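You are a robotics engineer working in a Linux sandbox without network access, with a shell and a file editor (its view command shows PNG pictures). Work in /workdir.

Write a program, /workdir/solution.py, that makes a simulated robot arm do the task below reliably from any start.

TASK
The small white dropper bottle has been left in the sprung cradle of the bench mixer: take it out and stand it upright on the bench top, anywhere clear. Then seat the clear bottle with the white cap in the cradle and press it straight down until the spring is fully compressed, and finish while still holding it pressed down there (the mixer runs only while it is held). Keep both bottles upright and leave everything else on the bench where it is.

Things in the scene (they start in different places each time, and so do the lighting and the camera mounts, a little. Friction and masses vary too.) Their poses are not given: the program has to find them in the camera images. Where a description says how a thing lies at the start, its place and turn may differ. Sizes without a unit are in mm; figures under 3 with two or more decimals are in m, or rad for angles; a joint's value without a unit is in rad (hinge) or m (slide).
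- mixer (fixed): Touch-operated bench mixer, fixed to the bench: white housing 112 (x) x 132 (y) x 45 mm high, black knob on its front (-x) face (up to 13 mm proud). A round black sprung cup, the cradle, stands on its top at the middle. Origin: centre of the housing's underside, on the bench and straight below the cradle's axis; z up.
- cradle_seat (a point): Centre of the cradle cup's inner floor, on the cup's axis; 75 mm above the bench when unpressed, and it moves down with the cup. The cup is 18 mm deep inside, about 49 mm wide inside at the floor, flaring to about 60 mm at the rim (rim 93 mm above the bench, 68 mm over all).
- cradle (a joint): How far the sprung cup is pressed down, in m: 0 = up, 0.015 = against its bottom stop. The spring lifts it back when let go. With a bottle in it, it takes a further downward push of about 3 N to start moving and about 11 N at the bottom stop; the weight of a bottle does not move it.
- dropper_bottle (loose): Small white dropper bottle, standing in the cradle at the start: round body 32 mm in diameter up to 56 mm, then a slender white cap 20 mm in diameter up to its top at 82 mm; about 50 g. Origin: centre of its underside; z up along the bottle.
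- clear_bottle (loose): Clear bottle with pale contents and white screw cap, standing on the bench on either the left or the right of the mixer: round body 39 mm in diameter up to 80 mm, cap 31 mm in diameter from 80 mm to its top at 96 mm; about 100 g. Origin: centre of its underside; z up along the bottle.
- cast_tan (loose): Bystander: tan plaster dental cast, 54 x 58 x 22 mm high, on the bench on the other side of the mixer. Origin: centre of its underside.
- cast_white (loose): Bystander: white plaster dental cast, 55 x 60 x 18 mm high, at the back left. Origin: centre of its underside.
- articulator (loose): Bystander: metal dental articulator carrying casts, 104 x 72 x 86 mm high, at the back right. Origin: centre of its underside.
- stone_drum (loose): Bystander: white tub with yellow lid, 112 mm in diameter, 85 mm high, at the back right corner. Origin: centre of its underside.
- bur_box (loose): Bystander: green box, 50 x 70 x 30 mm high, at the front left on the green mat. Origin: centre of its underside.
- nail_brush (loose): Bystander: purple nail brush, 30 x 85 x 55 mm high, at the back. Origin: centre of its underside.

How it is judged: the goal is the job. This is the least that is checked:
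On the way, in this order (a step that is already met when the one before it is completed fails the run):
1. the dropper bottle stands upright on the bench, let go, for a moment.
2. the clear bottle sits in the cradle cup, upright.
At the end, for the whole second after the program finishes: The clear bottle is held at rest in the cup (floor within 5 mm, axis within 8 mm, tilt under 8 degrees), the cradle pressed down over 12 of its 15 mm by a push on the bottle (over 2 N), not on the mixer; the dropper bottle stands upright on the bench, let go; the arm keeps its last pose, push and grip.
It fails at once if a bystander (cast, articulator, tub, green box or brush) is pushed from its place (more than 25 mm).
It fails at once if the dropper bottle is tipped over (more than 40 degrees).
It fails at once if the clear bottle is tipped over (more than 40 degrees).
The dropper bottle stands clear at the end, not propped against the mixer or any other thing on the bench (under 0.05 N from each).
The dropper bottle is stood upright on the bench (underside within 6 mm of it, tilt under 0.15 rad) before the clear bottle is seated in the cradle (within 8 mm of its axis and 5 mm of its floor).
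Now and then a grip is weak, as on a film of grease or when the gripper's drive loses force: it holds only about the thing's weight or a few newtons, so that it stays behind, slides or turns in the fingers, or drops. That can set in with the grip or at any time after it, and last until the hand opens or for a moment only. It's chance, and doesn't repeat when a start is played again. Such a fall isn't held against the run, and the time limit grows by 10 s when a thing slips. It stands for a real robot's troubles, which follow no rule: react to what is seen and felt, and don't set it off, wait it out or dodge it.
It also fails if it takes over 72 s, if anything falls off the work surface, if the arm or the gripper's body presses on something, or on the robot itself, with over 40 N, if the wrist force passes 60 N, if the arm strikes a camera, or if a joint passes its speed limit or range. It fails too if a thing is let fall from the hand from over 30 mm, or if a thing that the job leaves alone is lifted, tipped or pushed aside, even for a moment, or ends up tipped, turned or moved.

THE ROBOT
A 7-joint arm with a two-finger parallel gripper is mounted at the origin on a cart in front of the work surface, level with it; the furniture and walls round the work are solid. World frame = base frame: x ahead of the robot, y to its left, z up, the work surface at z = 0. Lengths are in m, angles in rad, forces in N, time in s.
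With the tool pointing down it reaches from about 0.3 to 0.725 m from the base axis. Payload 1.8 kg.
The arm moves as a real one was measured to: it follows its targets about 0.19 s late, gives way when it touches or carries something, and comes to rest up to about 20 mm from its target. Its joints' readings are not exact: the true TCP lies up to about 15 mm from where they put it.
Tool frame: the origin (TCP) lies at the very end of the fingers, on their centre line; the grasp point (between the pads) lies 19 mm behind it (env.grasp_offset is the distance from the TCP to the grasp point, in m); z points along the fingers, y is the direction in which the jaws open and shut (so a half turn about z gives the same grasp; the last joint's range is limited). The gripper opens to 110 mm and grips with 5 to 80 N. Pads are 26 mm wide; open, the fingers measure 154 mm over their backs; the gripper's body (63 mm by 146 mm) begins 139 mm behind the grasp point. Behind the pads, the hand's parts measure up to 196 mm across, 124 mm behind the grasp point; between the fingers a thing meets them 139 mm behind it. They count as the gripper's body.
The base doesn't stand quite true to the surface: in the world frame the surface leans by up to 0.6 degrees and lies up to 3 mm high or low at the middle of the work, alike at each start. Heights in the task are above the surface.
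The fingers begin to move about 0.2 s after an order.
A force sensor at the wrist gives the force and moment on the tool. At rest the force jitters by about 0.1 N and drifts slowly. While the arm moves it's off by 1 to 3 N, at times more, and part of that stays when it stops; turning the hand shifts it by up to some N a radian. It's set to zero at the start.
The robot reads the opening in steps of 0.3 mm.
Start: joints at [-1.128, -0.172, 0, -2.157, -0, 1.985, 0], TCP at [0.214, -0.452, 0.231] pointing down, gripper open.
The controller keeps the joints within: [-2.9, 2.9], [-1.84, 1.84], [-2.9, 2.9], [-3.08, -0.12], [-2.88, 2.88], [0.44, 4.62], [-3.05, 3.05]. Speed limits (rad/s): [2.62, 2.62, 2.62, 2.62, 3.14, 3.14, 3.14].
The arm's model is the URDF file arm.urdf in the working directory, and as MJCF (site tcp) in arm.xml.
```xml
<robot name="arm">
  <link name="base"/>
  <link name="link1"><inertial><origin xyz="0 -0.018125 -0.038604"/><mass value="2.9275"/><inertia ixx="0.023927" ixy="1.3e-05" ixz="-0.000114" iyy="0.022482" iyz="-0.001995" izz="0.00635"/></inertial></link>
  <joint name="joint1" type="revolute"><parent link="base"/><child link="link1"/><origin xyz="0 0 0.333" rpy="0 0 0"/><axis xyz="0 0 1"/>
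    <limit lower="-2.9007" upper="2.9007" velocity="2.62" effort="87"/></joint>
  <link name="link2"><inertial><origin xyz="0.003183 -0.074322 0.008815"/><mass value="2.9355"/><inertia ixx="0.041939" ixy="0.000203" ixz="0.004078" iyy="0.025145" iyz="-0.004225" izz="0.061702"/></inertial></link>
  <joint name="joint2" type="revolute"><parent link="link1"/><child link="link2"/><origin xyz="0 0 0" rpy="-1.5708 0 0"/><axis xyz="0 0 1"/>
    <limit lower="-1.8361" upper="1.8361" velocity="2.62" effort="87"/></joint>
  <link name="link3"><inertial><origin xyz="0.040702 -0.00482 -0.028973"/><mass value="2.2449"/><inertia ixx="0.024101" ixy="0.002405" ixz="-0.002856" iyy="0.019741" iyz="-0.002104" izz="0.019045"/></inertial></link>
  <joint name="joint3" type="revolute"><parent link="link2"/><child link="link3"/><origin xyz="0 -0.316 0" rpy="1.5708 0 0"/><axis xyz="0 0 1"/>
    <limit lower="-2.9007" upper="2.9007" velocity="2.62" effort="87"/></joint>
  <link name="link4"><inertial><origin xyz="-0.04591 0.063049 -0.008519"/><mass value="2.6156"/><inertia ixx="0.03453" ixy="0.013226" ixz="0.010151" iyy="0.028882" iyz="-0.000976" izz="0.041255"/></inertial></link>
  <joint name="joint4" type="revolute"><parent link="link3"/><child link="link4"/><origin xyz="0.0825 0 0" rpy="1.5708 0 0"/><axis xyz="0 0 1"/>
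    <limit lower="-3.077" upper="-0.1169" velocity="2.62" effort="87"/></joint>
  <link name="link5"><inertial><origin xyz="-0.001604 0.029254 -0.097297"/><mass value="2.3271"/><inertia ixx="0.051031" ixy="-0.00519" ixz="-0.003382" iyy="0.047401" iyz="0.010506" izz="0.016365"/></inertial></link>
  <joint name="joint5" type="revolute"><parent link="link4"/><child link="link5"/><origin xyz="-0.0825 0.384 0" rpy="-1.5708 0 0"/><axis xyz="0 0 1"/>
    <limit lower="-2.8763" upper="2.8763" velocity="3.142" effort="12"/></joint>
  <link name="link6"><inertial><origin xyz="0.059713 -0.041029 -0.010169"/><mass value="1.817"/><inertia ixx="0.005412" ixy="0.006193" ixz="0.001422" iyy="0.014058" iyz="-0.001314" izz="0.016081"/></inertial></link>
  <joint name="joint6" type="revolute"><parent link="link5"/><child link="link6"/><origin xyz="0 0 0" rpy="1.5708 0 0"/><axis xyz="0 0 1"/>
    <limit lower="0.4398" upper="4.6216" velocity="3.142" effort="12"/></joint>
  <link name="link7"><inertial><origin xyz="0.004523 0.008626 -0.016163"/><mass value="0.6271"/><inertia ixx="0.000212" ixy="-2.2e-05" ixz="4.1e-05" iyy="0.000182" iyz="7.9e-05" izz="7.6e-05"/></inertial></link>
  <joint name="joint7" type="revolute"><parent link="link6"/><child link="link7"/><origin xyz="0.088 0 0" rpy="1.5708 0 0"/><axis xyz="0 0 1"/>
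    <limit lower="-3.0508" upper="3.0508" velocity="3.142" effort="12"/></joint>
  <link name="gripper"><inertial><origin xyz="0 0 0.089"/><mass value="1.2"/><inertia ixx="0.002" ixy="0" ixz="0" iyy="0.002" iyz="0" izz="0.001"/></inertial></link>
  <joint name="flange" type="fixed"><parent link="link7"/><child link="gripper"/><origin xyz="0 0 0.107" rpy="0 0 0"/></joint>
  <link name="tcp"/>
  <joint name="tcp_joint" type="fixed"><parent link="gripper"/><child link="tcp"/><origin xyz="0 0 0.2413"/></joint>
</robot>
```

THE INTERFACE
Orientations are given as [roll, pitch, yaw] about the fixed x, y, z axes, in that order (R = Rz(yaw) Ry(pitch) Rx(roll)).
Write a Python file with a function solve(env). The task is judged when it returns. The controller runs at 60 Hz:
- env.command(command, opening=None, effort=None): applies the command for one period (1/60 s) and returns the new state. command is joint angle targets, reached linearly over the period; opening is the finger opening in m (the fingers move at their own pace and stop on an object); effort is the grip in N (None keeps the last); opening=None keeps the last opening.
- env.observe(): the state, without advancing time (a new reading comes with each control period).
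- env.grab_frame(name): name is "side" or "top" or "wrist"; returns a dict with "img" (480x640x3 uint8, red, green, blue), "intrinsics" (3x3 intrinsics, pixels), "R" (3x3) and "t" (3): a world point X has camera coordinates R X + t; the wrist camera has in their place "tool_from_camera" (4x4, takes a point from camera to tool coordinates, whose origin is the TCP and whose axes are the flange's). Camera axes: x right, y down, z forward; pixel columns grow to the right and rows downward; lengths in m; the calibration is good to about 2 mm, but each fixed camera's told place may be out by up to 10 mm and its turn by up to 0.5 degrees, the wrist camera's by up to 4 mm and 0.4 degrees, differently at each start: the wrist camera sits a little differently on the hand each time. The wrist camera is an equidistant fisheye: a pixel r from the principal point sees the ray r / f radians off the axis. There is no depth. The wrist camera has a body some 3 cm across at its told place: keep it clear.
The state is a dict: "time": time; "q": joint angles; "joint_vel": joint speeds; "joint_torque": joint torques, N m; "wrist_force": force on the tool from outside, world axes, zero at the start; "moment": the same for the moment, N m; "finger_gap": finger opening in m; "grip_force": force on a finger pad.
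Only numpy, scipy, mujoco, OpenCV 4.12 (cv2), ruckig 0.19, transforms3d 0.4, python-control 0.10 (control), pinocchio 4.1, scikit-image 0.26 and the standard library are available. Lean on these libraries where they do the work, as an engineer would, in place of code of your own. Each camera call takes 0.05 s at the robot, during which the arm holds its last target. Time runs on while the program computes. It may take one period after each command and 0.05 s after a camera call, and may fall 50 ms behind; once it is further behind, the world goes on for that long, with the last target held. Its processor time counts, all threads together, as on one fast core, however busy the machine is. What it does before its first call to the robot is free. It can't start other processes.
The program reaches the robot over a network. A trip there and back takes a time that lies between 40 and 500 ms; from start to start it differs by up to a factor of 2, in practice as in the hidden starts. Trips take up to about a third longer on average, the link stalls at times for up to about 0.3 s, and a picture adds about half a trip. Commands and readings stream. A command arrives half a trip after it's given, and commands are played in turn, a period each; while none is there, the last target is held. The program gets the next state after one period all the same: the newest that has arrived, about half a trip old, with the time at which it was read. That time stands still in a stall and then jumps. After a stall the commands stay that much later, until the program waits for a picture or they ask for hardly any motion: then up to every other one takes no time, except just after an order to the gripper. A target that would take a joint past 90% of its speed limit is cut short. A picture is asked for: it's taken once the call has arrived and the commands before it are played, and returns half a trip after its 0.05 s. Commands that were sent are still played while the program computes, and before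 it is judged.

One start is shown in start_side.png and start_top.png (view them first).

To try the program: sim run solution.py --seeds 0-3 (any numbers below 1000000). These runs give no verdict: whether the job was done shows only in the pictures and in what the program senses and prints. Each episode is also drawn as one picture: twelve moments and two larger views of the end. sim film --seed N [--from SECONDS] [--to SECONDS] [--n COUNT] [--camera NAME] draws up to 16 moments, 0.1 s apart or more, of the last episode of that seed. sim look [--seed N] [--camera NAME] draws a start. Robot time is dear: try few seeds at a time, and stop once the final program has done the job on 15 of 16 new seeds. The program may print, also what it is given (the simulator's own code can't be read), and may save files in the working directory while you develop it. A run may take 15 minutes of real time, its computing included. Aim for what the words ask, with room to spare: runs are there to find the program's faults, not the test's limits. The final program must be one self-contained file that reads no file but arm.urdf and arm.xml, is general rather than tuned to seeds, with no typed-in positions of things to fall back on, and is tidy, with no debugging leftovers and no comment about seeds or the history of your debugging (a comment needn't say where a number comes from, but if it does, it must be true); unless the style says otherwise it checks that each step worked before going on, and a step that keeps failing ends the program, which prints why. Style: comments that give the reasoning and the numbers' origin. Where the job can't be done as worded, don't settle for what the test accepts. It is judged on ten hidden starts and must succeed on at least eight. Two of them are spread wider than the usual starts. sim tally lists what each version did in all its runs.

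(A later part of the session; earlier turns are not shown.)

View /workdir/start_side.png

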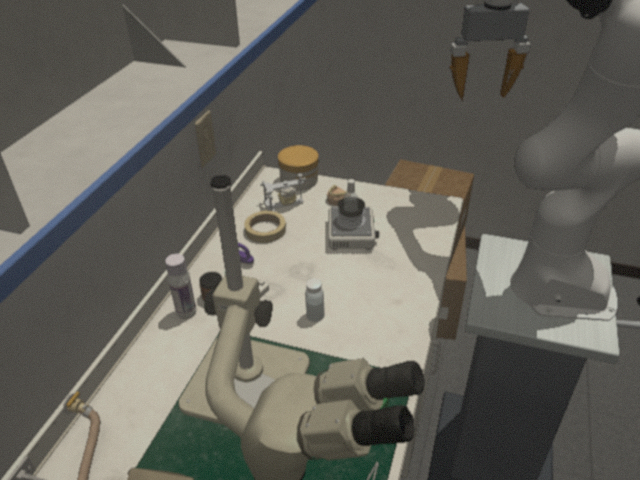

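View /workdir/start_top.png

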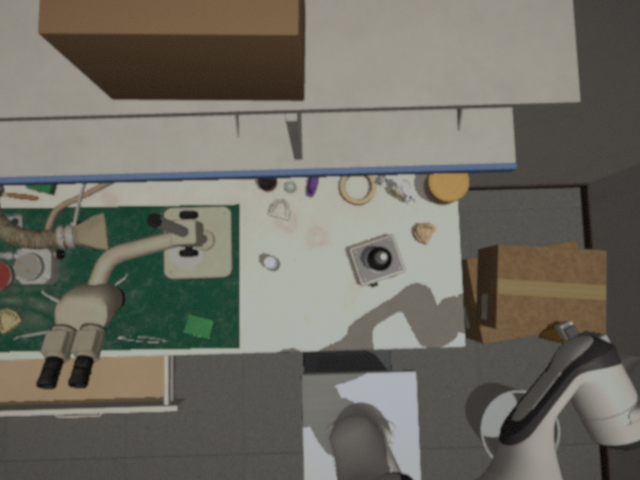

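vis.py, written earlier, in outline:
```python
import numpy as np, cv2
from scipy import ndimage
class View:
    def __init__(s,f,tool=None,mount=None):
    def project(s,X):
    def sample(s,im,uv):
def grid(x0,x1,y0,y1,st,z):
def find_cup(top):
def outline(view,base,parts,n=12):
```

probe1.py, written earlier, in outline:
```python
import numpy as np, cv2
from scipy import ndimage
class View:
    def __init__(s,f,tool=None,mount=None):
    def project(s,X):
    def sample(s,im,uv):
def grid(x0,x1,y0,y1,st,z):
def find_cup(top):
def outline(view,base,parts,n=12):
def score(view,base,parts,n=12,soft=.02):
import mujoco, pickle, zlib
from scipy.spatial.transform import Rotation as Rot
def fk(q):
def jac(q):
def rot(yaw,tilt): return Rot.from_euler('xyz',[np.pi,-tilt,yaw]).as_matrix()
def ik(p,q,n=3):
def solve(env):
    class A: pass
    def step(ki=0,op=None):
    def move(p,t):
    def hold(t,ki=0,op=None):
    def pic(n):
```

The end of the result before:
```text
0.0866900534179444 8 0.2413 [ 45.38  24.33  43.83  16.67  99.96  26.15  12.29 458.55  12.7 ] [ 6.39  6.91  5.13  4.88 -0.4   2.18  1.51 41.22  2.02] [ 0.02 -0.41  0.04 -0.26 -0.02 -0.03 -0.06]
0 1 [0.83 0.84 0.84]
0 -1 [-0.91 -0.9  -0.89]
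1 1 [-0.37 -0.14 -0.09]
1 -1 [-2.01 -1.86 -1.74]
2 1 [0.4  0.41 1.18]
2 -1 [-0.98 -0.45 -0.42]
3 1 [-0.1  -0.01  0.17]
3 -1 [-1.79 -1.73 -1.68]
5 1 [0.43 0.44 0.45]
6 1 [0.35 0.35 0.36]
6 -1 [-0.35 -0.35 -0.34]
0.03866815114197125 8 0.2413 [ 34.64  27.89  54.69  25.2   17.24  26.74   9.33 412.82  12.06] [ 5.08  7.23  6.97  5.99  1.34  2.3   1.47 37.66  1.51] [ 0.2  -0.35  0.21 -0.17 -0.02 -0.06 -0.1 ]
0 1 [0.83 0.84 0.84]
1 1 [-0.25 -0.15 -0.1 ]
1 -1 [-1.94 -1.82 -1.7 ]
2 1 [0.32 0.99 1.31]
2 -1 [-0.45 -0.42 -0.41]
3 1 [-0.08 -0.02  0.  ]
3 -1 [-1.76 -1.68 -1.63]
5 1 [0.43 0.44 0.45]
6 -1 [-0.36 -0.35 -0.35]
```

```bash
cd /workdir; python -c "
import cv2,pickle,numpy as np
t=[]
for s in (0,5,9):
    d=pickle.load(open(f'data/s{s}.pkl','rb'));t.append(d['wrist']['img'][230:430,80:480,::-1]);print(np.round(d['wrist']['tool_from_camera'],5)[:3].tolist())
fr,c,b,log,pics=pickle.load(open('data/p1_3f6d5f34.pkl','rb'))
t+=[pics[i][1]['img'][230:430,80:480,::-1] for i in (2,3,4)]
t=[cv2.resize((255*(x/255.)**.6).astype('uint8'),None,fx=2.5,fy=2.5,interpolation=cv2.INTER_CUBIC) for x in t]
cv2.imwrite('m.png',np.hstack([np.vstack(t[:3]),np.vstack(t[3:])]))"
```

View /workdir/m.png

```text
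[[3e-05, -0.97114, -0.2385, 0.07895], [1.0, -3e-05, 0.00025, 0.02387], [-0.00025, -0.2385, 0.97114, -0.22186]]
[[3e-05, -0.97114, -0.2385, 0.07895], [1.0, -3e-05, 0.00025, 0.02387], [-0.00025, -0.2385, 0.97114, -0.22186]]
[[3e-05, -0.97114, -0.2385, 0.07895], [1.0, -3e-05, 0.00025, 0.02387], [-0.00025, -0.2385, 0.97114, -0.22186]]
```

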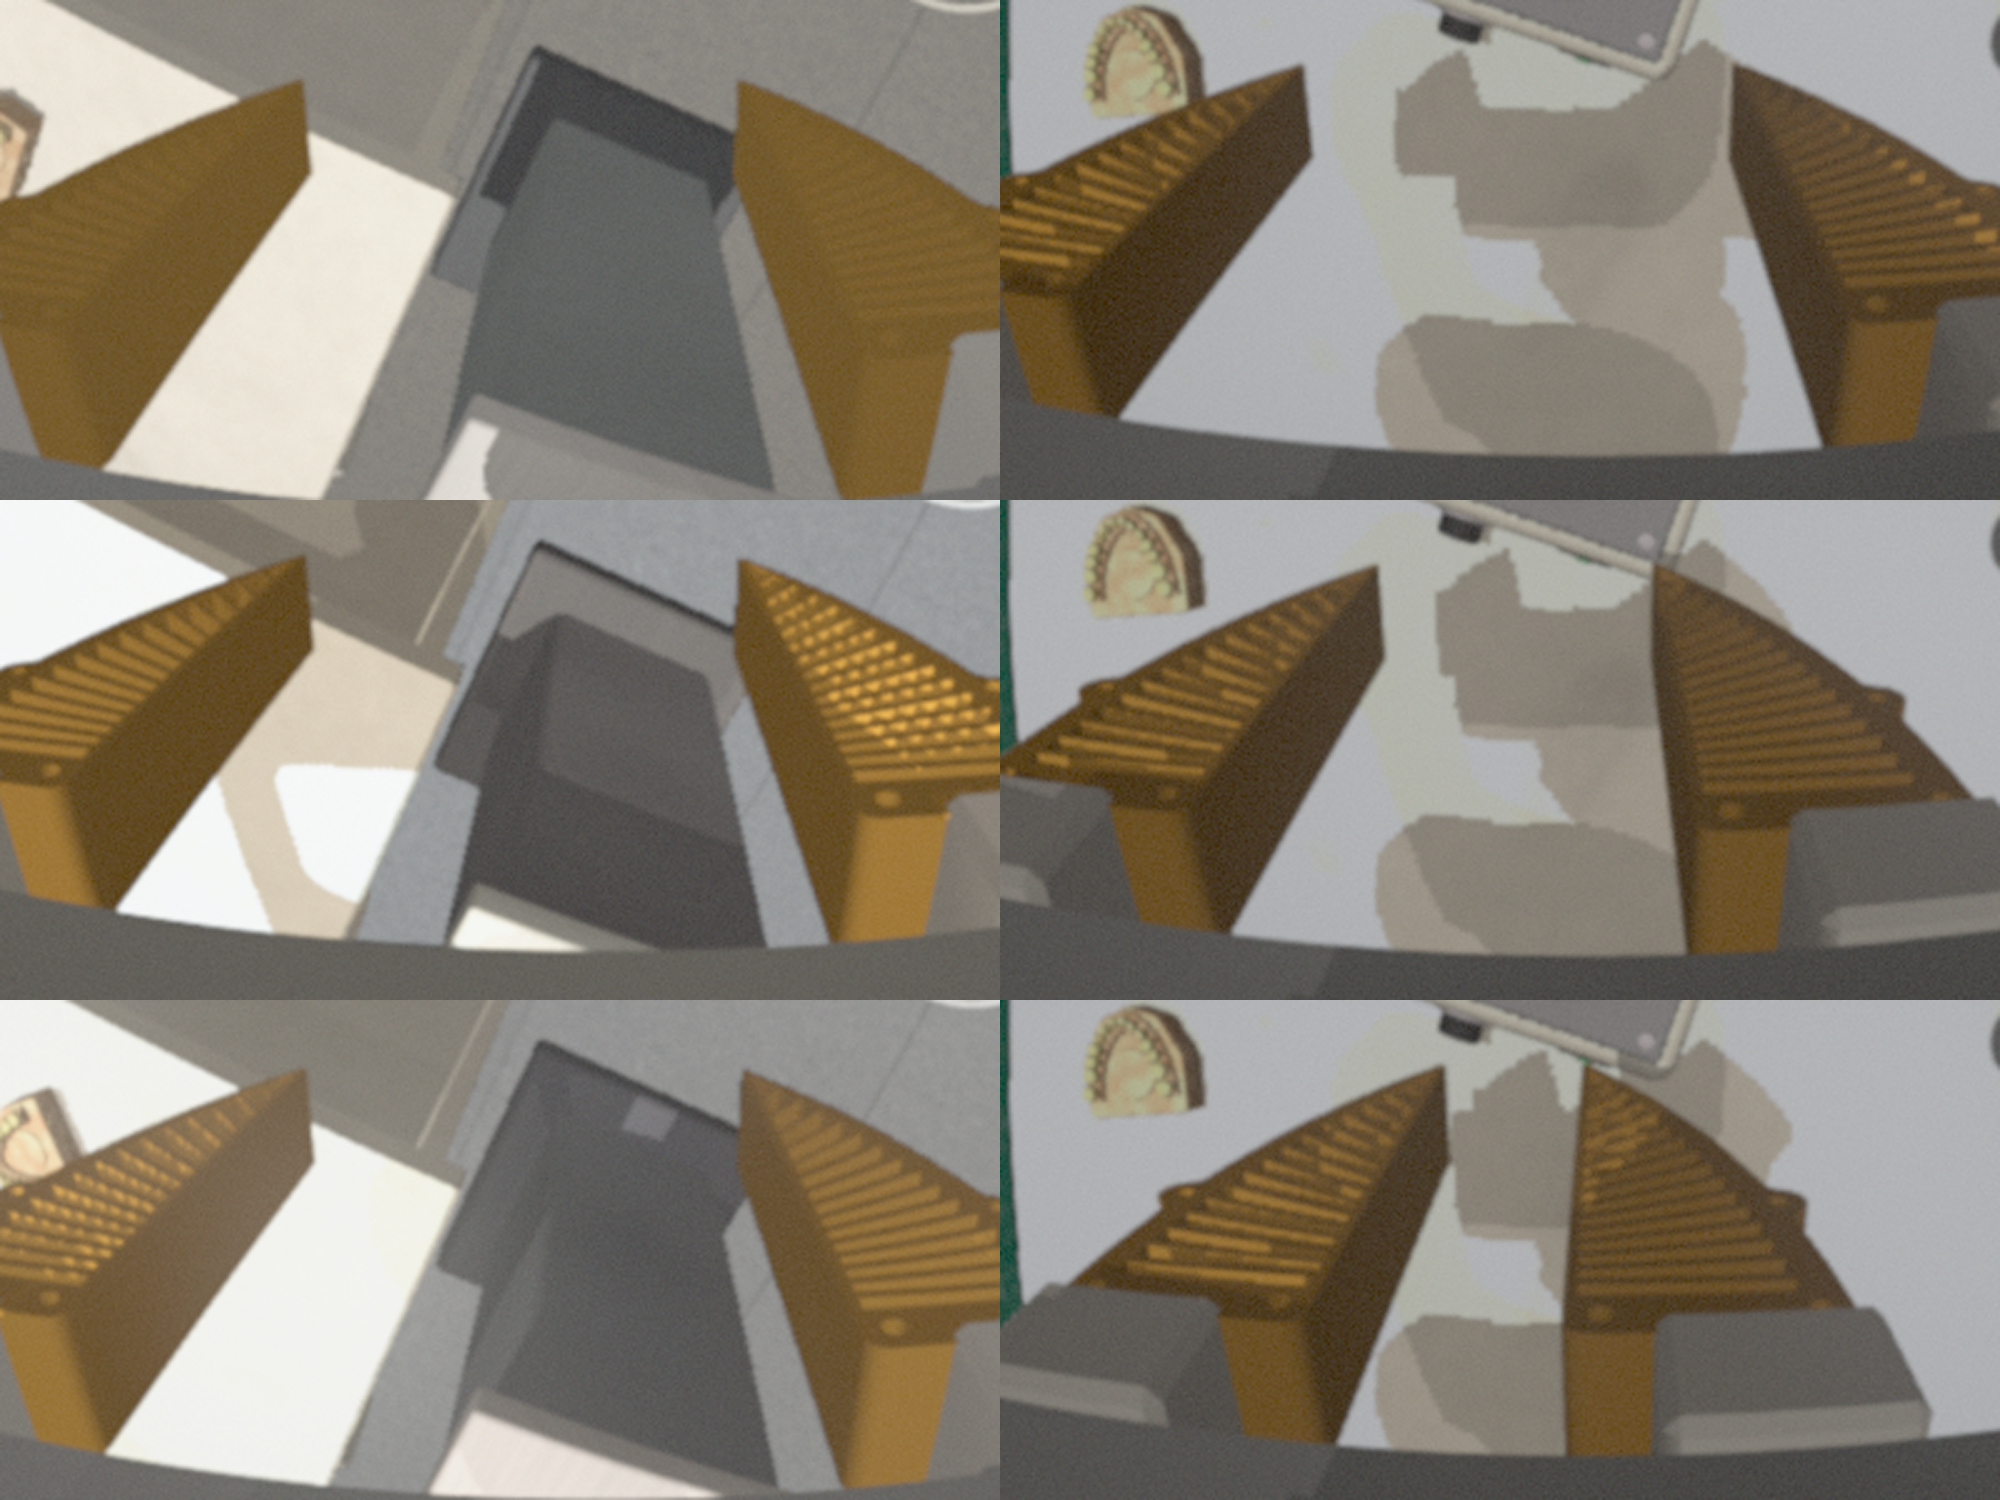

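```bash
cd /workdir; cat > vis2.py <<'E'
from vis import *
from scipy.optimize import least_squares
def edges(view,uv,t,reach):
    n=np.stack([t[:,1],-t[:,0]],-1); s=np.arange(-reach-1,reach+1.01,.25)
    im=view.smooth
    prof=sum(view.sample(im,uv[:,None]+s[None,:,None]*n[:,None]+k*t[:,None]) for k in(-1,0,1))/3
    g=np.linalg.norm(prof[:,4:]-prof[:,:-4],axis=2); s=s[2:-2]
    peak=np.zeros_like(g,bool);peak[:,1:-1]=(g[:,1:-1]>=g[:,:-2])&(g[:,1:-1]>g[:,2:])
    w=np.where(peak,np.minimum(g,12)*np.exp(-.5*(s/reach)**2*2),0)
    k=w.argmax(1).clip(1,len(s)-2);i=np.arange(len(k))
    a,b,c=g[i,k-1],g[i,k],g[i,k+1]
    d=s[k]+.25*(.5*(a-c)/np.minimum(a-2*b+c,-1e-6)).clip(-1,1)
    return uv+d[:,None]*n,n,(w.max(1)>0)&(b>2.5)
def fit(view,model,x0,sigma,reaches=(4,2.5,2)):
    x=np.array(x0,float)
    for reach in reaches:
        uv,t=model(x);p,n,ok=edges(view,uv,t,reach)
        res=lambda x:((model(x)[0]-p)*n).sum(1)[ok]
        x=least_squares(lambda x:np.r_[res(x),.5*(x-x0)/sigma],x,loss='soft_l1',f_scale=.4,x_scale=1e-3,max_nfev=12).x
    r=res(x);return x,(abs(r)<.8).sum()/len(ok),np.median(abs(r)),p[ok]
def prep(v): v.smooth=cv2.GaussianBlur(v.img.astype(np.float32),(0,0),.6);return v
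def fingers(view,gap,shift,w=.013,slope=.3,zt=0,tip=0):
    u=(np.arange(10)+.5)/10;P=[];T=[]
    for sg in(-1,1):
        y=sg*gap/2
        for a,b in(((-.8*w,y,zt),(.8*w,y,zt)),((-w,y,zt-.004),(-w,y,zt-.06)),((w,y+sg*(tip+slope*.004),zt-.004),(w,y+sg*(tip+slope*.03),zt-.03))):
            a,b=np.array(a),np.array(b);P.append(a+u[:,None]*(b-a));T.append(np.tile((b-a)/np.linalg.norm(b-a),(10,1)))
    P=np.vstack(P)-shift;T=np.vstack(T);uv=view.project(P);t=view.project(P+1e-4*T)-uv
    return uv,t/np.linalg.norm(t,axis=1,keepdims=True)
E
cat > t5.py <<'E'
import pickle;from vis2 import *
np.set_printoptions(precision=2,suppress=True,linewidth=200)
tiles=[]
fr,c,b,log,pics=pickle.load(open('data/p1_3f6d5f34.pkl','rb'))
items=[(pickle.load(open(f'data/s{s}.pkl','rb'))['wrist'],.1104) for s in range(16)]+[(pics[i][1],pics[i][2]['finger_gap']) for i in(2,3,4)]
X=[]
for f,gap in items:
    v=prep(View(f,np.eye(4)))
    x,q,r,p=fit(v,lambda x:fingers(v,gap,x[:3],x[3],x[4]*100,0,x[5]),np.array([0,0,0,.013,.004,0]),np.array([.004,.004,.004,.001,.002,.001]),(9,6,4,2.5,2))
    print(x*1e3,'%.2f %.2f'%(q,r));X.append(x)
    im=cv2.resize(v.img[230:430,80:480,::-1],None,fx=2.5,fy=2.5,interpolation=cv2.INTER_CUBIC)
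    for a in fingers(v,gap,x[:3],x[3],x[4]*100,0,x[5])[0]: cv2.circle(im,tuple(((a-[80,230]+.5)*2.5).astype(int).tolist()),2,(0,255,0),-1)
    tiles.append(im)
print(np.mean(X[:16],0)*1e3,np.std(X[:16],0)*1e3)
cv2.imwrite('m.png',np.vstack([np.hstack(tiles[:2]),np.hstack(tiles[-2:])]))
E
python t5.py
```

View /workdir/m.png

```text
[ 3.26 -1.68  3.13 12.31  5.14  5.4 ] 0.97 0.18
[ 2.7   2.08  2.   12.25  5.11  5.49] 1.00 0.15
[ 2.62 -1.33  0.53 13.14  5.16  0.12] 0.97 0.18
[ 0.28 -0.68  3.22 12.75  5.19  2.48] 1.00 0.14
[ 0.23 -0.86 -1.05 12.31  5.07  5.51] 1.00 0.15
[-5.5  -1.62 -0.52 15.64  2.44 -9.72] 0.78 0.15
[ 1.07 -1.85  4.57 12.49  5.24  3.99] 1.00 0.16
[ 1.53  0.17  2.12 12.25  5.24  5.13] 1.00 0.16
[ 0.7   0.54  2.15 13.19  5.22 -0.27] 0.98 0.18
[-0.2  -2.38  2.05 13.17  5.11  0.78] 1.00 0.15
[ 3.18  1.96 -0.45 12.5   5.08  4.82] 1.00 0.15
[ 3.21 -2.14 -0.73 13.02  5.39  0.38] 0.97 0.16
[-1.2  -0.12  4.02 13.11  5.2   0.84] 1.00 0.14
[-0.14 -2.89  2.38 13.26  5.19  0.1 ] 1.00 0.13
[ 1.76 -1.45  1.93 13.15  5.26  1.05] 1.00 0.13
[ 0.05  3.16  3.81 12.94  5.4   1.13] 1.00 0.15
[ 0.19 -0.81 -1.35 12.52  5.21  4.5 ] 1.00 0.12
[ 0.49 -0.68 -2.17 12.59  5.19  4.36] 1.00 0.14
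[  7.03   1.99 -16.57  12.11   4.77  11.74] 0.87 0.21
[ 0.85 -0.57  1.82 12.97  5.03  1.7 ] [2.13 1.69 1.73 0.78 0.68 3.65]
```

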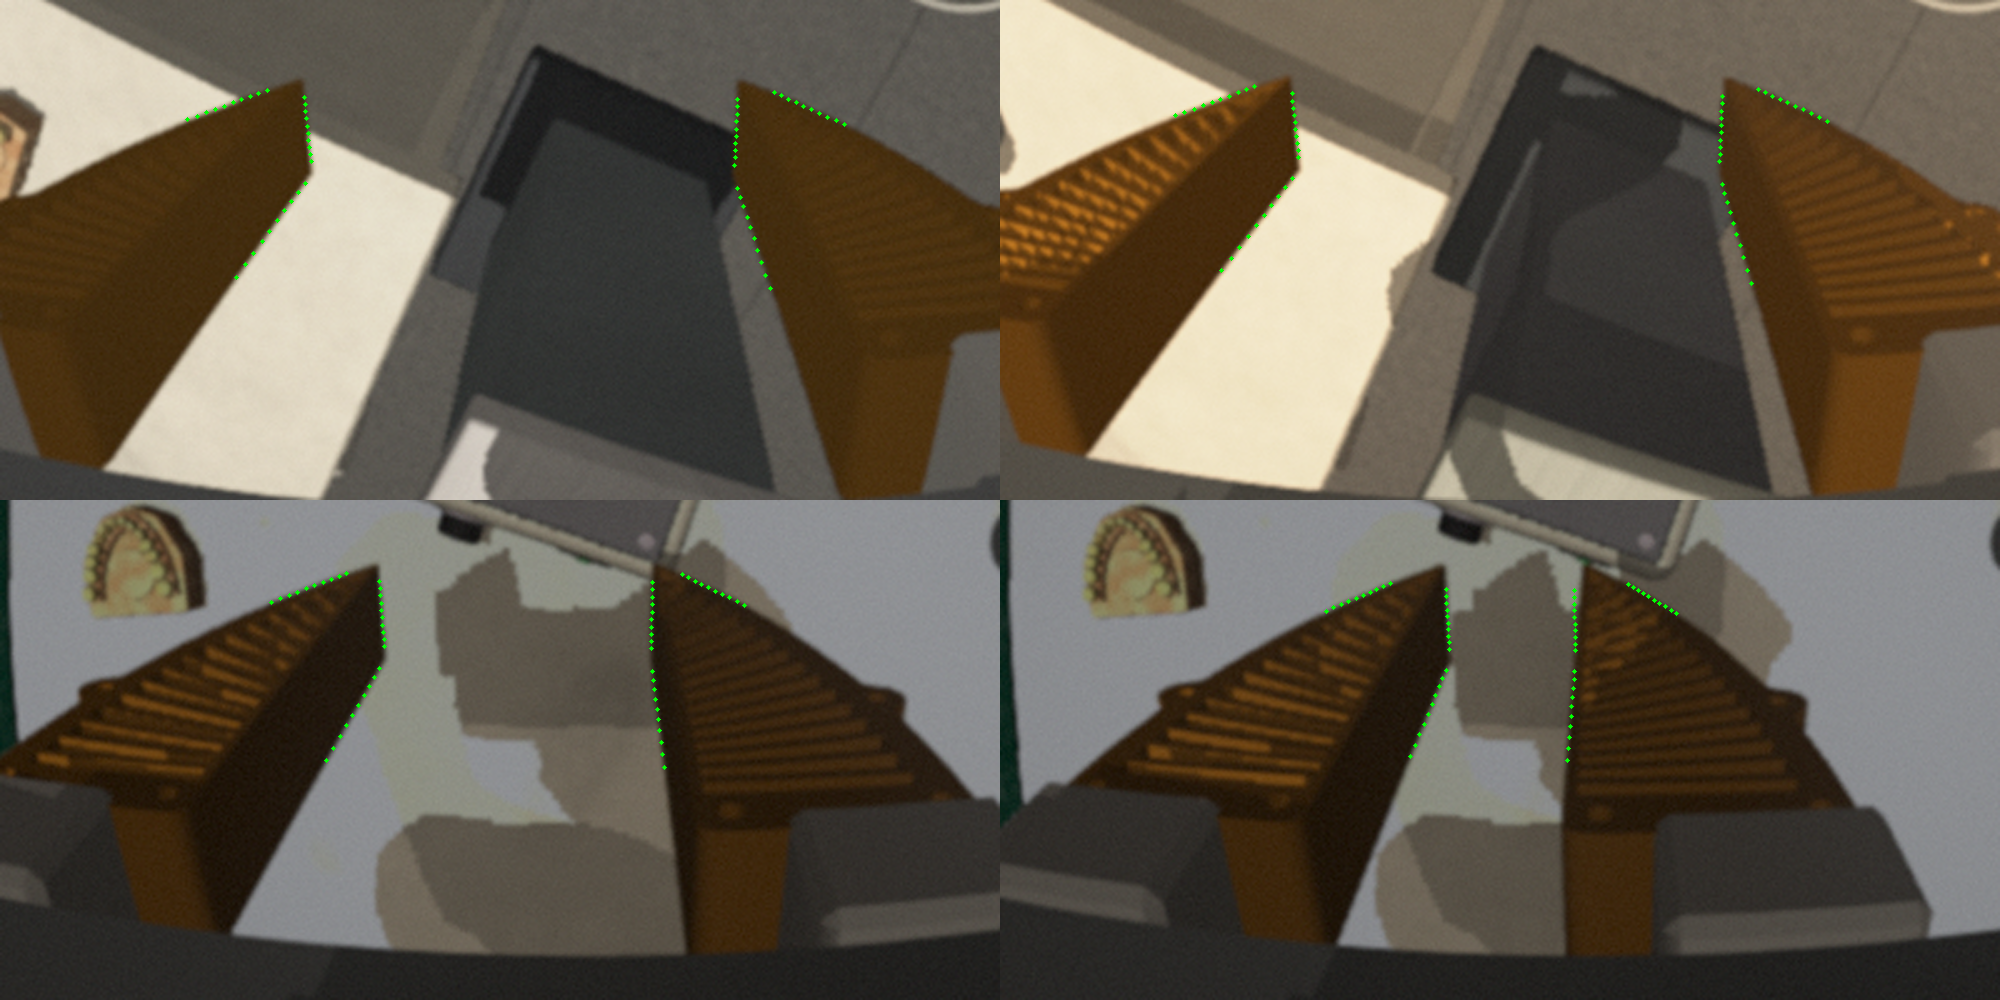

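```bash
cd /workdir; cat > t6.py <<'E'
import pickle;from vis2 import *
from probe1 import fk
np.set_printoptions(precision=1,suppress=True,linewidth=200)
tiles=[]
def cal(f,gap):
    v=prep(View(f,np.eye(4)));m=lambda x:fingers(v,gap,x,.013,.52,0,.001)
    return fit(v,m,np.zeros(3),.004,(9,6,4,2.5,2))
for s in range(16):
    x,q,r,p=cal(pickle.load(open(f'data/s{s}.pkl','rb'))['wrist'],.1104);print(s,x*1e3,'%.2f'%q)
for tag in('3f6d5f34','ae0fdee5'):
    fr,c,b,log,pics=pickle.load(open(f'data/p1_{tag}.pkl','rb'))
    sh=cal(fr['wrist'],.1104)[0];mount=np.array(fr['wrist']['tool_from_camera']);mount[:3,3]+=sh
    print(tag,c*1e3,b*1e3)
    for n,f,s in pics:
        print(n,'cal',cal(f,s['finger_gap'])[0]*1e3,end=' ')
        v=prep(View(f,fk(s['q']),mount));im=cv2.resize((255*(v.img[...,::-1]/255.)**.6).astype('uint8'),None,fx=4,fy=4,interpolation=cv2.INTER_CUBIC)
        jobs=[(b,BOTTLE+[('far',.0195,.07,0)],.003)] if n[0]=='b' else [(np.r_[c[:2],0],[('ring',.034,.093,0)],.02),(np.r_[c[:2],.075],[('ring',.01,.082,0)],.001)]
        for g,parts,sz in jobs:
            B=grid(g[0]-.03,g[0]+.03,g[1]-.03,g[1]+.03,.001,g[2]).reshape(-1,3);sc=score(v,B,parts,24);x0=B[sc.argmax()]
            mdl=lambda x:[a[0] for a in outline(v,x[None],parts,40)]
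            x,q,r,p=fit(v,mdl,x0,np.array([.01,.01,sz]));print(x*1e3,'%.2f %.2f %.2f'%(sc.max(),q,r),end=' ')
            for a in mdl(x)[0]: cv2.circle(im,tuple(((a+.5)*4).astype(int).tolist()),1,(0,255,0),-1)
        u=(v.project(x+[0,0,.05])*4).astype(int);print()
        if n[0]!='g':tiles.append(im[u[1]-200:u[1]+200,u[0]-200:u[0]+200])
cv2.imwrite('m.png',np.vstack([np.hstack(tiles[i:i+3]) for i in range(0,12,3)]))
E
python t6.py
```

View /workdir/m.png

```text
0 [ 2.4 -1.7  2.8] 0.90
1 [1.8 2.1 1.8] 0.97
2 [ 2.9 -1.3  0.4] 0.98
3 [-0.  -0.7  3.2] 1.00
4 [-0.6 -0.9 -1.4] 0.98
5 [-2.9 -1.6 -0.3] 1.00
6 [ 0.5 -1.9  4.4] 1.00
7 [0.7 0.2 2.1] 1.00
8 [1.  0.6 2.3] 0.95
9 [-0.1 -2.4  1.8] 1.00
10 [ 2.4  1.9 -0.7] 0.98
11 [ 3.3 -2.1 -0.7] 0.97
12 [-1.2 -0.1  3.9] 1.00
13 [ 0.  -2.9  2.2] 1.00
14 [ 1.7 -1.4  1.7] 1.00
15 [-0.1  3.1  3.8] 1.00
3f6d5f34 [516.  24.  93.] [ 463. -198.    0.]
cup cal [-0.5 -0.9 -1.5] [534.7  19.9  -2.6] 0.95 0.97 0.22 [532.1  16.5  75.1] 0.79 0.47 0.51 
cup2 cal [-0.5 -0.9 -1.5] [534.6  20.   -2.3] 0.94 1.00 0.14 [532.6  16.7  74.5] 0.79 0.42 0.99 
cupb cal [-0.5 -0.9 -1.6] [535.9  20.3   0.3] 0.98 1.00 0.11 [532.5  20.4  74.7] 0.76 0.45 0.87 
g70 cal [-0.3 -0.7 -2.7] [536.   20.4   0.1] 0.97 1.00 0.13 [532.5  20.5  74.7] 0.77 0.45 0.80 
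g35 cal [  2.9   1.2 -14.9] [536.   20.4  -0.1] 0.98 1.00 0.12 [532.4  19.8  74.9] 0.76 0.42 1.07 
bot cal [-0.4 -0.8 -1.9] [ 483.6 -207.3   -4.3] 0.83 0.78 0.33 
botb cal [-0.4 -0.8 -2.1] [ 485.8 -208.9    2.4] 0.60 0.56 0.67 
botf cal [-0.4 -0.8 -1.9] [ 485.2 -208.9   -4.6] 0.75 0.62 0.45 
ae0fdee5 [508.  24.  93.] [472. 234.   0.]
cup cal [ 2.8 -1.4  0.5] [509.   18.6  -3.3] 0.95 0.97 0.13 [500.1  24.8  13.8] 0.63 0.95 0.25 
cup2 cal [ 2.8 -1.4  0.4] [509.   18.6  -3. ] 0.95 0.97 0.18 [499.8  24.5  16.1] 0.64 1.00 0.19 
cupb cal [ 2.8 -1.4  0.6] [510.4  18.8  -1.9] 0.97 1.00 0.14 [509.1  23.2  71.6] 0.80 0.40 0.82 
g70 cal [ 3.  -1.4 -0.2] [510.4  18.9  -1.8] 0.97 0.97 0.12 [509.1  23.2  71.9] 0.79 0.40 0.84 
g35 cal [ 3.2 -1.3 -1.2] [510.5  18.8  -1.8] 0.97 1.00 0.10 [508.9  23.3  69.8] 0.79 0.55 0.68 
bot cal [ 3.  -1.4  0.1] [474.9 234.2   1.6] 0.63 0.64 0.27 
botb cal [ 3.  -1.4  0.2] [472.9 237.1  -2.5] 0.67 0.57 0.61 
botf cal [ 3.  -1.4  0.2] [469.8 235.7  -2.3] 0.65 0.58 0.40
```

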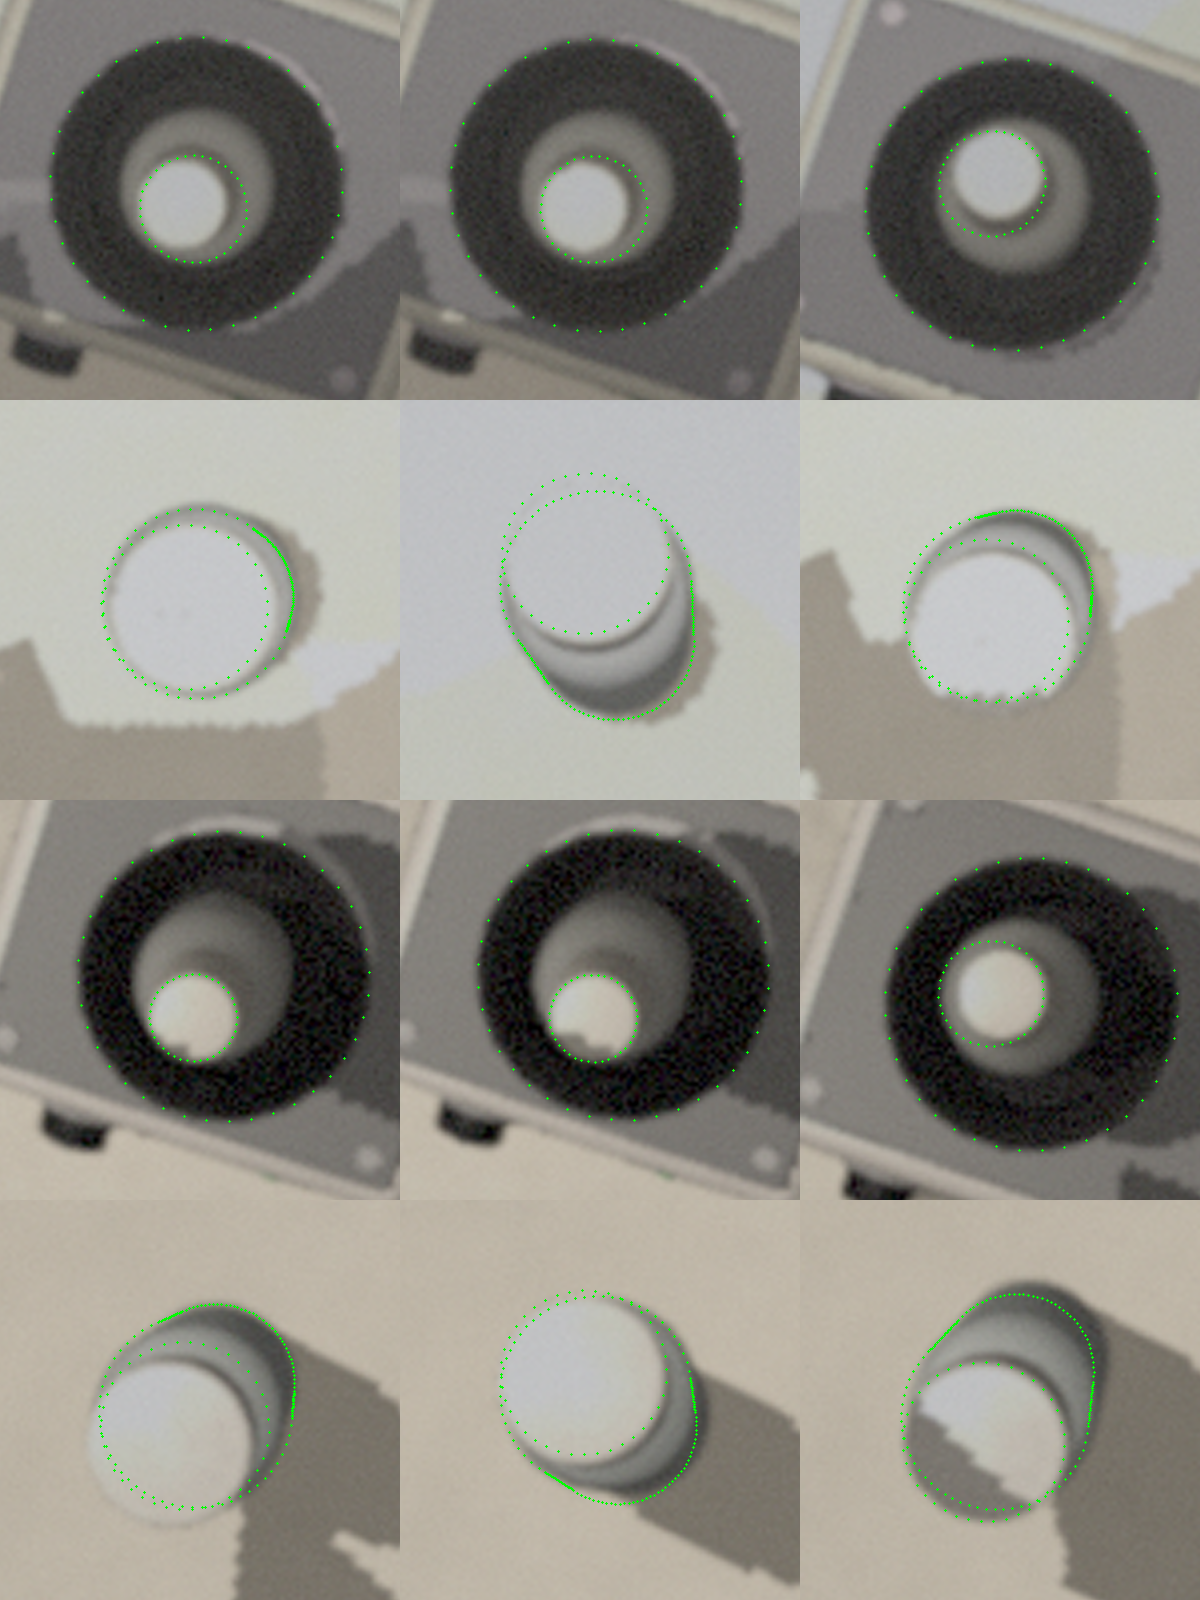

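```bash
cd /workdir; cat > sight.py <<'E'
import cv2
import numpy as np
from collections import namedtuple
from scipy import ndimage
from scipy.optimize import least_squares

Contour = namedtuple("Contour", "kind radius z0 z1 bright")
Fit = namedtuple("Fit", "top lean quality")

class View:
    def __init__(self, frame, world_from_camera=None):
        self.K = np.asarray(frame["intrinsics"], float)
        self.fisheye = world_from_camera is not None
        if self.fisheye:
            self.R, self.eye = world_from_camera[:3, :3].T, world_from_camera[:3, 3]
        else:
            self.R = np.asarray(frame["R"], float)
            self.eye = -self.R.T @ np.asarray(frame["t"], float)
        self.img = cv2.GaussianBlur(np.asarray(frame["img"], np.float32), (0, 0), 0.7)
        log = cv2.log(self.img + 20)
        gx, gy = (cv2.Sobel(log, -1, *d, scale=1 / 8) for d in ((1, 0), (0, 1)))
        mean = lambda im: cv2.transform(im, np.full((1, 3), 1 / 3))
        self.tensor = cv2.merge([mean(gx * gx), mean(gx * gy), mean(gy * gy)])
        self.slope = cv2.merge([mean(gx), mean(gy)])

    def project(self, points):
        c = (points - self.eye) @ self.R.T
        if self.fisheye:
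            r = np.hypot(c[..., 0], c[..., 1]) + 1e-9
            scale = np.arctan2(r, c[..., 2]) / r
        else:
            scale = 1 / c[..., 2]
        return c[..., :2] * scale[..., None] * np.diag(self.K)[:2] + self.K[:2, 2]

    def curve(self, points, tangents):
        uv = self.project(points)
        t = self.project(points + 1e-4 * tangents) - uv
        t /= np.linalg.norm(t, axis=-1, keepdims=True) + 1e-12
        return uv, np.stack([-t[..., 1], t[..., 0]], -1)

    @staticmethod
    def sample(image, uv):
        return cv2.remap(image, uv.astype(np.float32), None, cv2.INTER_LINEAR, borderMode=cv2.BORDER_REPLICATE)

def outline(view, tops, contours, n, lean=(0, 0)):
    """z measured down from the top"""
    d = view.eye[:2] - tops[:, :2] - np.asarray(lean)*(view.eye[2]-tops[:,2:])
    towards, distance = np.arctan2(d[:, 1], d[:, 0])[:, None], np.hypot(*d.T)[:, None]
    u = (np.arange(n) + 0.5) / n * 2 - 1
    points, tangents = [], []
    for c in contours:
        half = np.arccos(np.minimum(c.radius / (distance + 1e-9), 0.5))
        angle = towards + {"ring": np.pi * u, "near": half * u, "far": np.pi + (np.pi-half) * u, "sides": half * np.sign(u)}[c.kind]
        cos, sin, zero = np.cos(angle), np.sin(angle), np.zeros_like(angle)
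        z = zero - c.z0 - (c.z1 - c.z0) * abs(u)
        points.append(tops[:, None] + np.stack([c.radius * cos + lean[0] * z, c.radius * sin + lean[1] * z, z], -1))
        tangents.append(np.stack([zero, zero, zero + np.sign(u)] if c.kind == "sides" else [-sin, cos, zero], -1))
    return view.curve(np.concatenate(points, 1), np.concatenate(tangents, 1))

def outline_score(view, tops, contours, n):
    uv, normal = outline(view, tops, contours, n)
    xx, xy, yy = np.moveaxis(view.sample(view.tensor, uv), -1, 0)
    nx, ny = normal[..., 0], normal[..., 1]
    along = xx * ny * ny - 2 * xy * nx * ny + yy * nx * nx
    score = ((xx + yy - 4 * along) / (xx + yy + 0.02**2)).clip(-0.3, 1)
    outward = (view.sample(view.slope, uv) * normal).sum(-1)
    wrong = (outward * np.repeat([c.bright for c in contours], n) > 0) & (score > 0)
    return np.where(wrong, 0.3 * score, score).mean(1)

def find_edges(view, uv, normal, bright, reach):
    step = 0.25
    s = np.arange(-reach - 1, reach + 1 + step, step)
    line = uv[:, None] + s[:, None] * normal[:, None]
    side = normal[:, None, ::-1] * [1, -1]
    profile = sum(view.sample(view.img, line + k * side) for k in (-1, 0, 1)) / 3
    change, s = profile[:, 4:] - profile[:, :-4], s[2:-2]
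    strength = np.linalg.norm(change, axis=2)
    peak = (strength == ndimage.maximum_filter1d(strength, 3, axis=1)) & (strength > 2.5)
    peak[:, [0, -1]] = False
    merit = peak * np.sqrt(strength) * np.exp(-((s / reach) ** 2))
    merit[change.sum(2) * np.reshape(bright, (-1, 1)) > 0] *= 0.25
    k, i = merit.argmax(1).clip(1, len(s) - 2), np.arange(len(uv))
    a, b, c = (strength[i, k + j] for j in (-1, 0, 1))
    offset = s[k] + step * (0.5 * (a - c) / np.minimum(a - 2 * b + c, -1e-6)).clip(-1, 1)
    return uv + offset[:, None] * normal, merit.max(1) > 0

def fit_edges(view, model, bright, start, prior, sigma, reaches):
    x = np.array(start, float)
    for reach in reaches:
        uv, normal = model(x)
        edge, found = find_edges(view, uv, normal, bright, reach)
        miss = lambda x: ((model(x)[0] - edge) * normal).sum(1)[found]
        x = least_squares(lambda x: np.r_[miss(x), (x - prior) / sigma], x, loss="soft_l1", f_scale=0.5, x_scale=sigma, max_nfev=6).x
    return x, (abs(miss(x)) < 1).sum() / len(found)
E
cat > t7.py <<'E'
import pickle;from sight import *
import vis2
from probe1 import fk,grid
np.set_printoptions(precision=1,suppress=True,linewidth=200)
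tiles=[]
for tag in('3f6d5f34','ae0fdee5'):
    fr,c,b,log,pics=pickle.load(open(f'data/p1_{tag}.pkl','rb'))
    v=vis2.prep(vis2.View(fr['wrist'],np.eye(4)));sh=vis2.fit(v,lambda x:vis2.fingers(v,.1104,x,.013,.52,0,.001),np.zeros(3),.004,(9,6,4,2.5,2))[0]
    mount=np.array(fr['wrist']['tool_from_camera']);mount[:3,3]+=sh
    for n,f,s in pics:
        if n[0]=='g':continue
        v=View(f,fk(s['q'])@mount);im=cv2.resize((255*(f['img'][...,::-1]/255.)**.6).astype('uint8'),None,fx=4,fy=4,interpolation=cv2.INTER_CUBIC)
        if n[0]=='b': g=np.r_[b[:2],.094];mk=lambda r,r2:[Contour('ring',r,0,0,1),Contour('near',r2,.094,.094,-1),Contour('sides',r2,.03,.09,-1)];r0=[.015,.0195]
        else: g=np.r_[c[:2],.155];mk=lambda r,r2:[Contour('ring',r,0,0,1),Contour('near',r2,.08,.08,1),Contour('sides',r2,.035,.075,1)];r0=[.0082,.016]
        G=grid(g[0]-.03,g[0]+.03,g[1]-.03,g[1]+.03,.001,g[2]);B=G.reshape(-1,3);C=mk(*r0)
        a=outline_score(v,B,C[:1],24).reshape(G.shape[:2]);bb=outline_score(v,B,C[1:],12).reshape(G.shape[:2])
        tot=a+ndimage.maximum_filter(bb,9);i=np.unravel_index(tot.argmax(),a.shape);near=np.abs(G-G[i]).max(2)<.0045;j=np.unravel_index((bb*near).argmax(),a.shape)
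        x0=np.r_[G[i],(G[i]-G[j])[:2]/.08,r0]
        mdl=lambda x:[a[0] for a in outline(v,x[None,:3],mk(*x[5:]),32,x[3:5])]
        pr=x0.copy();pr[3:5]=0
        x,q=fit_edges(v,mdl,np.repeat([c_.bright for c_ in C],32),x0,pr,np.array([.01,.01,.0003,.03,.03,.003,.003]),(3,2,2))
        print(n,x*1e3,'%.2f %.2f %.2f'%(a[i],bb[j],q))
        for a in mdl(x)[0]: cv2.circle(im,tuple(((a+.5)*4).astype(int).tolist()),1,(0,255,0),-1)
        u=(v.project(x[:3]-[0,0,.04])*4).astype(int)
        tiles.append(im[u[1]-200:u[1]+200,u[0]-200:u[0]+200])
cv2.imwrite('m.png',np.vstack([np.hstack(tiles[i:i+3]) for i in range(0,12,3)]))
print(outline(v,x[None,:3],C[:1],4),v.project(x[:3]));print(outline(v,x[None,:3],C[2:],2))
E
python t7.py
```

View /workdir/m.png

```text
cup [533.2  19.3 155.  -15.9   1.9   8.2  17. ] 0.97 0.82 0.98
cup2 [533.4  19.5 155.   -6.5   6.5   8.2  17.1] 0.96 0.79 0.83
cupb [534.7  19.6 155.  -47.4  -9.6   8.3  17. ] 0.96 0.93 1.00
bot [ 483.  -209.2   94.    16.4   48.7   15.3   19.5] 0.90 0.55 0.97
botb [ 484.6 -208.9   94.   -43.2    0.2   15.2   20.4] 0.55 0.82 0.96
botf [ 482.  -209.1   94.   -18.2  -14.4   15.4   21.3] 0.80 0.83 0.86
cup [507.4  20.8 155.  -40.9   9.1   8.   17.1] 0.93 0.92 1.00
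cup2 [507.2  20.8 155.  -41.5   9.5   8.1  17.1] 0.89 0.91 1.00
cupb [509.2  21.  155.  -30.5   0.9   8.1  17.2] 0.97 0.91 0.98
bot [470.3 235.6  94.  -39.4  14.8  14.9  20.3] 0.81 0.90 0.98
botb [471.3 236.5  94.  -57.3   3.   15.2  20.5] 0.85 0.75 0.98
botf [469.8 235.3  94.  -42.7  16.5  15.3  20.2] 0.61 0.93 0.96
(array([[[295.6, 324.2],
        [307. , 299.6],
        [281.5, 288. ],
        [270.4, 312.7]]]), array([[[ 0.3,  0.9],
        [ 0.9, -0.4],
        [-0.3, -0.9],
        [-0.9,  0.4]]])) [288.6 306.2]
(array([[[315.4, 295.8],
        [278.8, 279.1]]]), array([[[ 1. ,  0.1],
        [-0.7, -0.7]]]))
```

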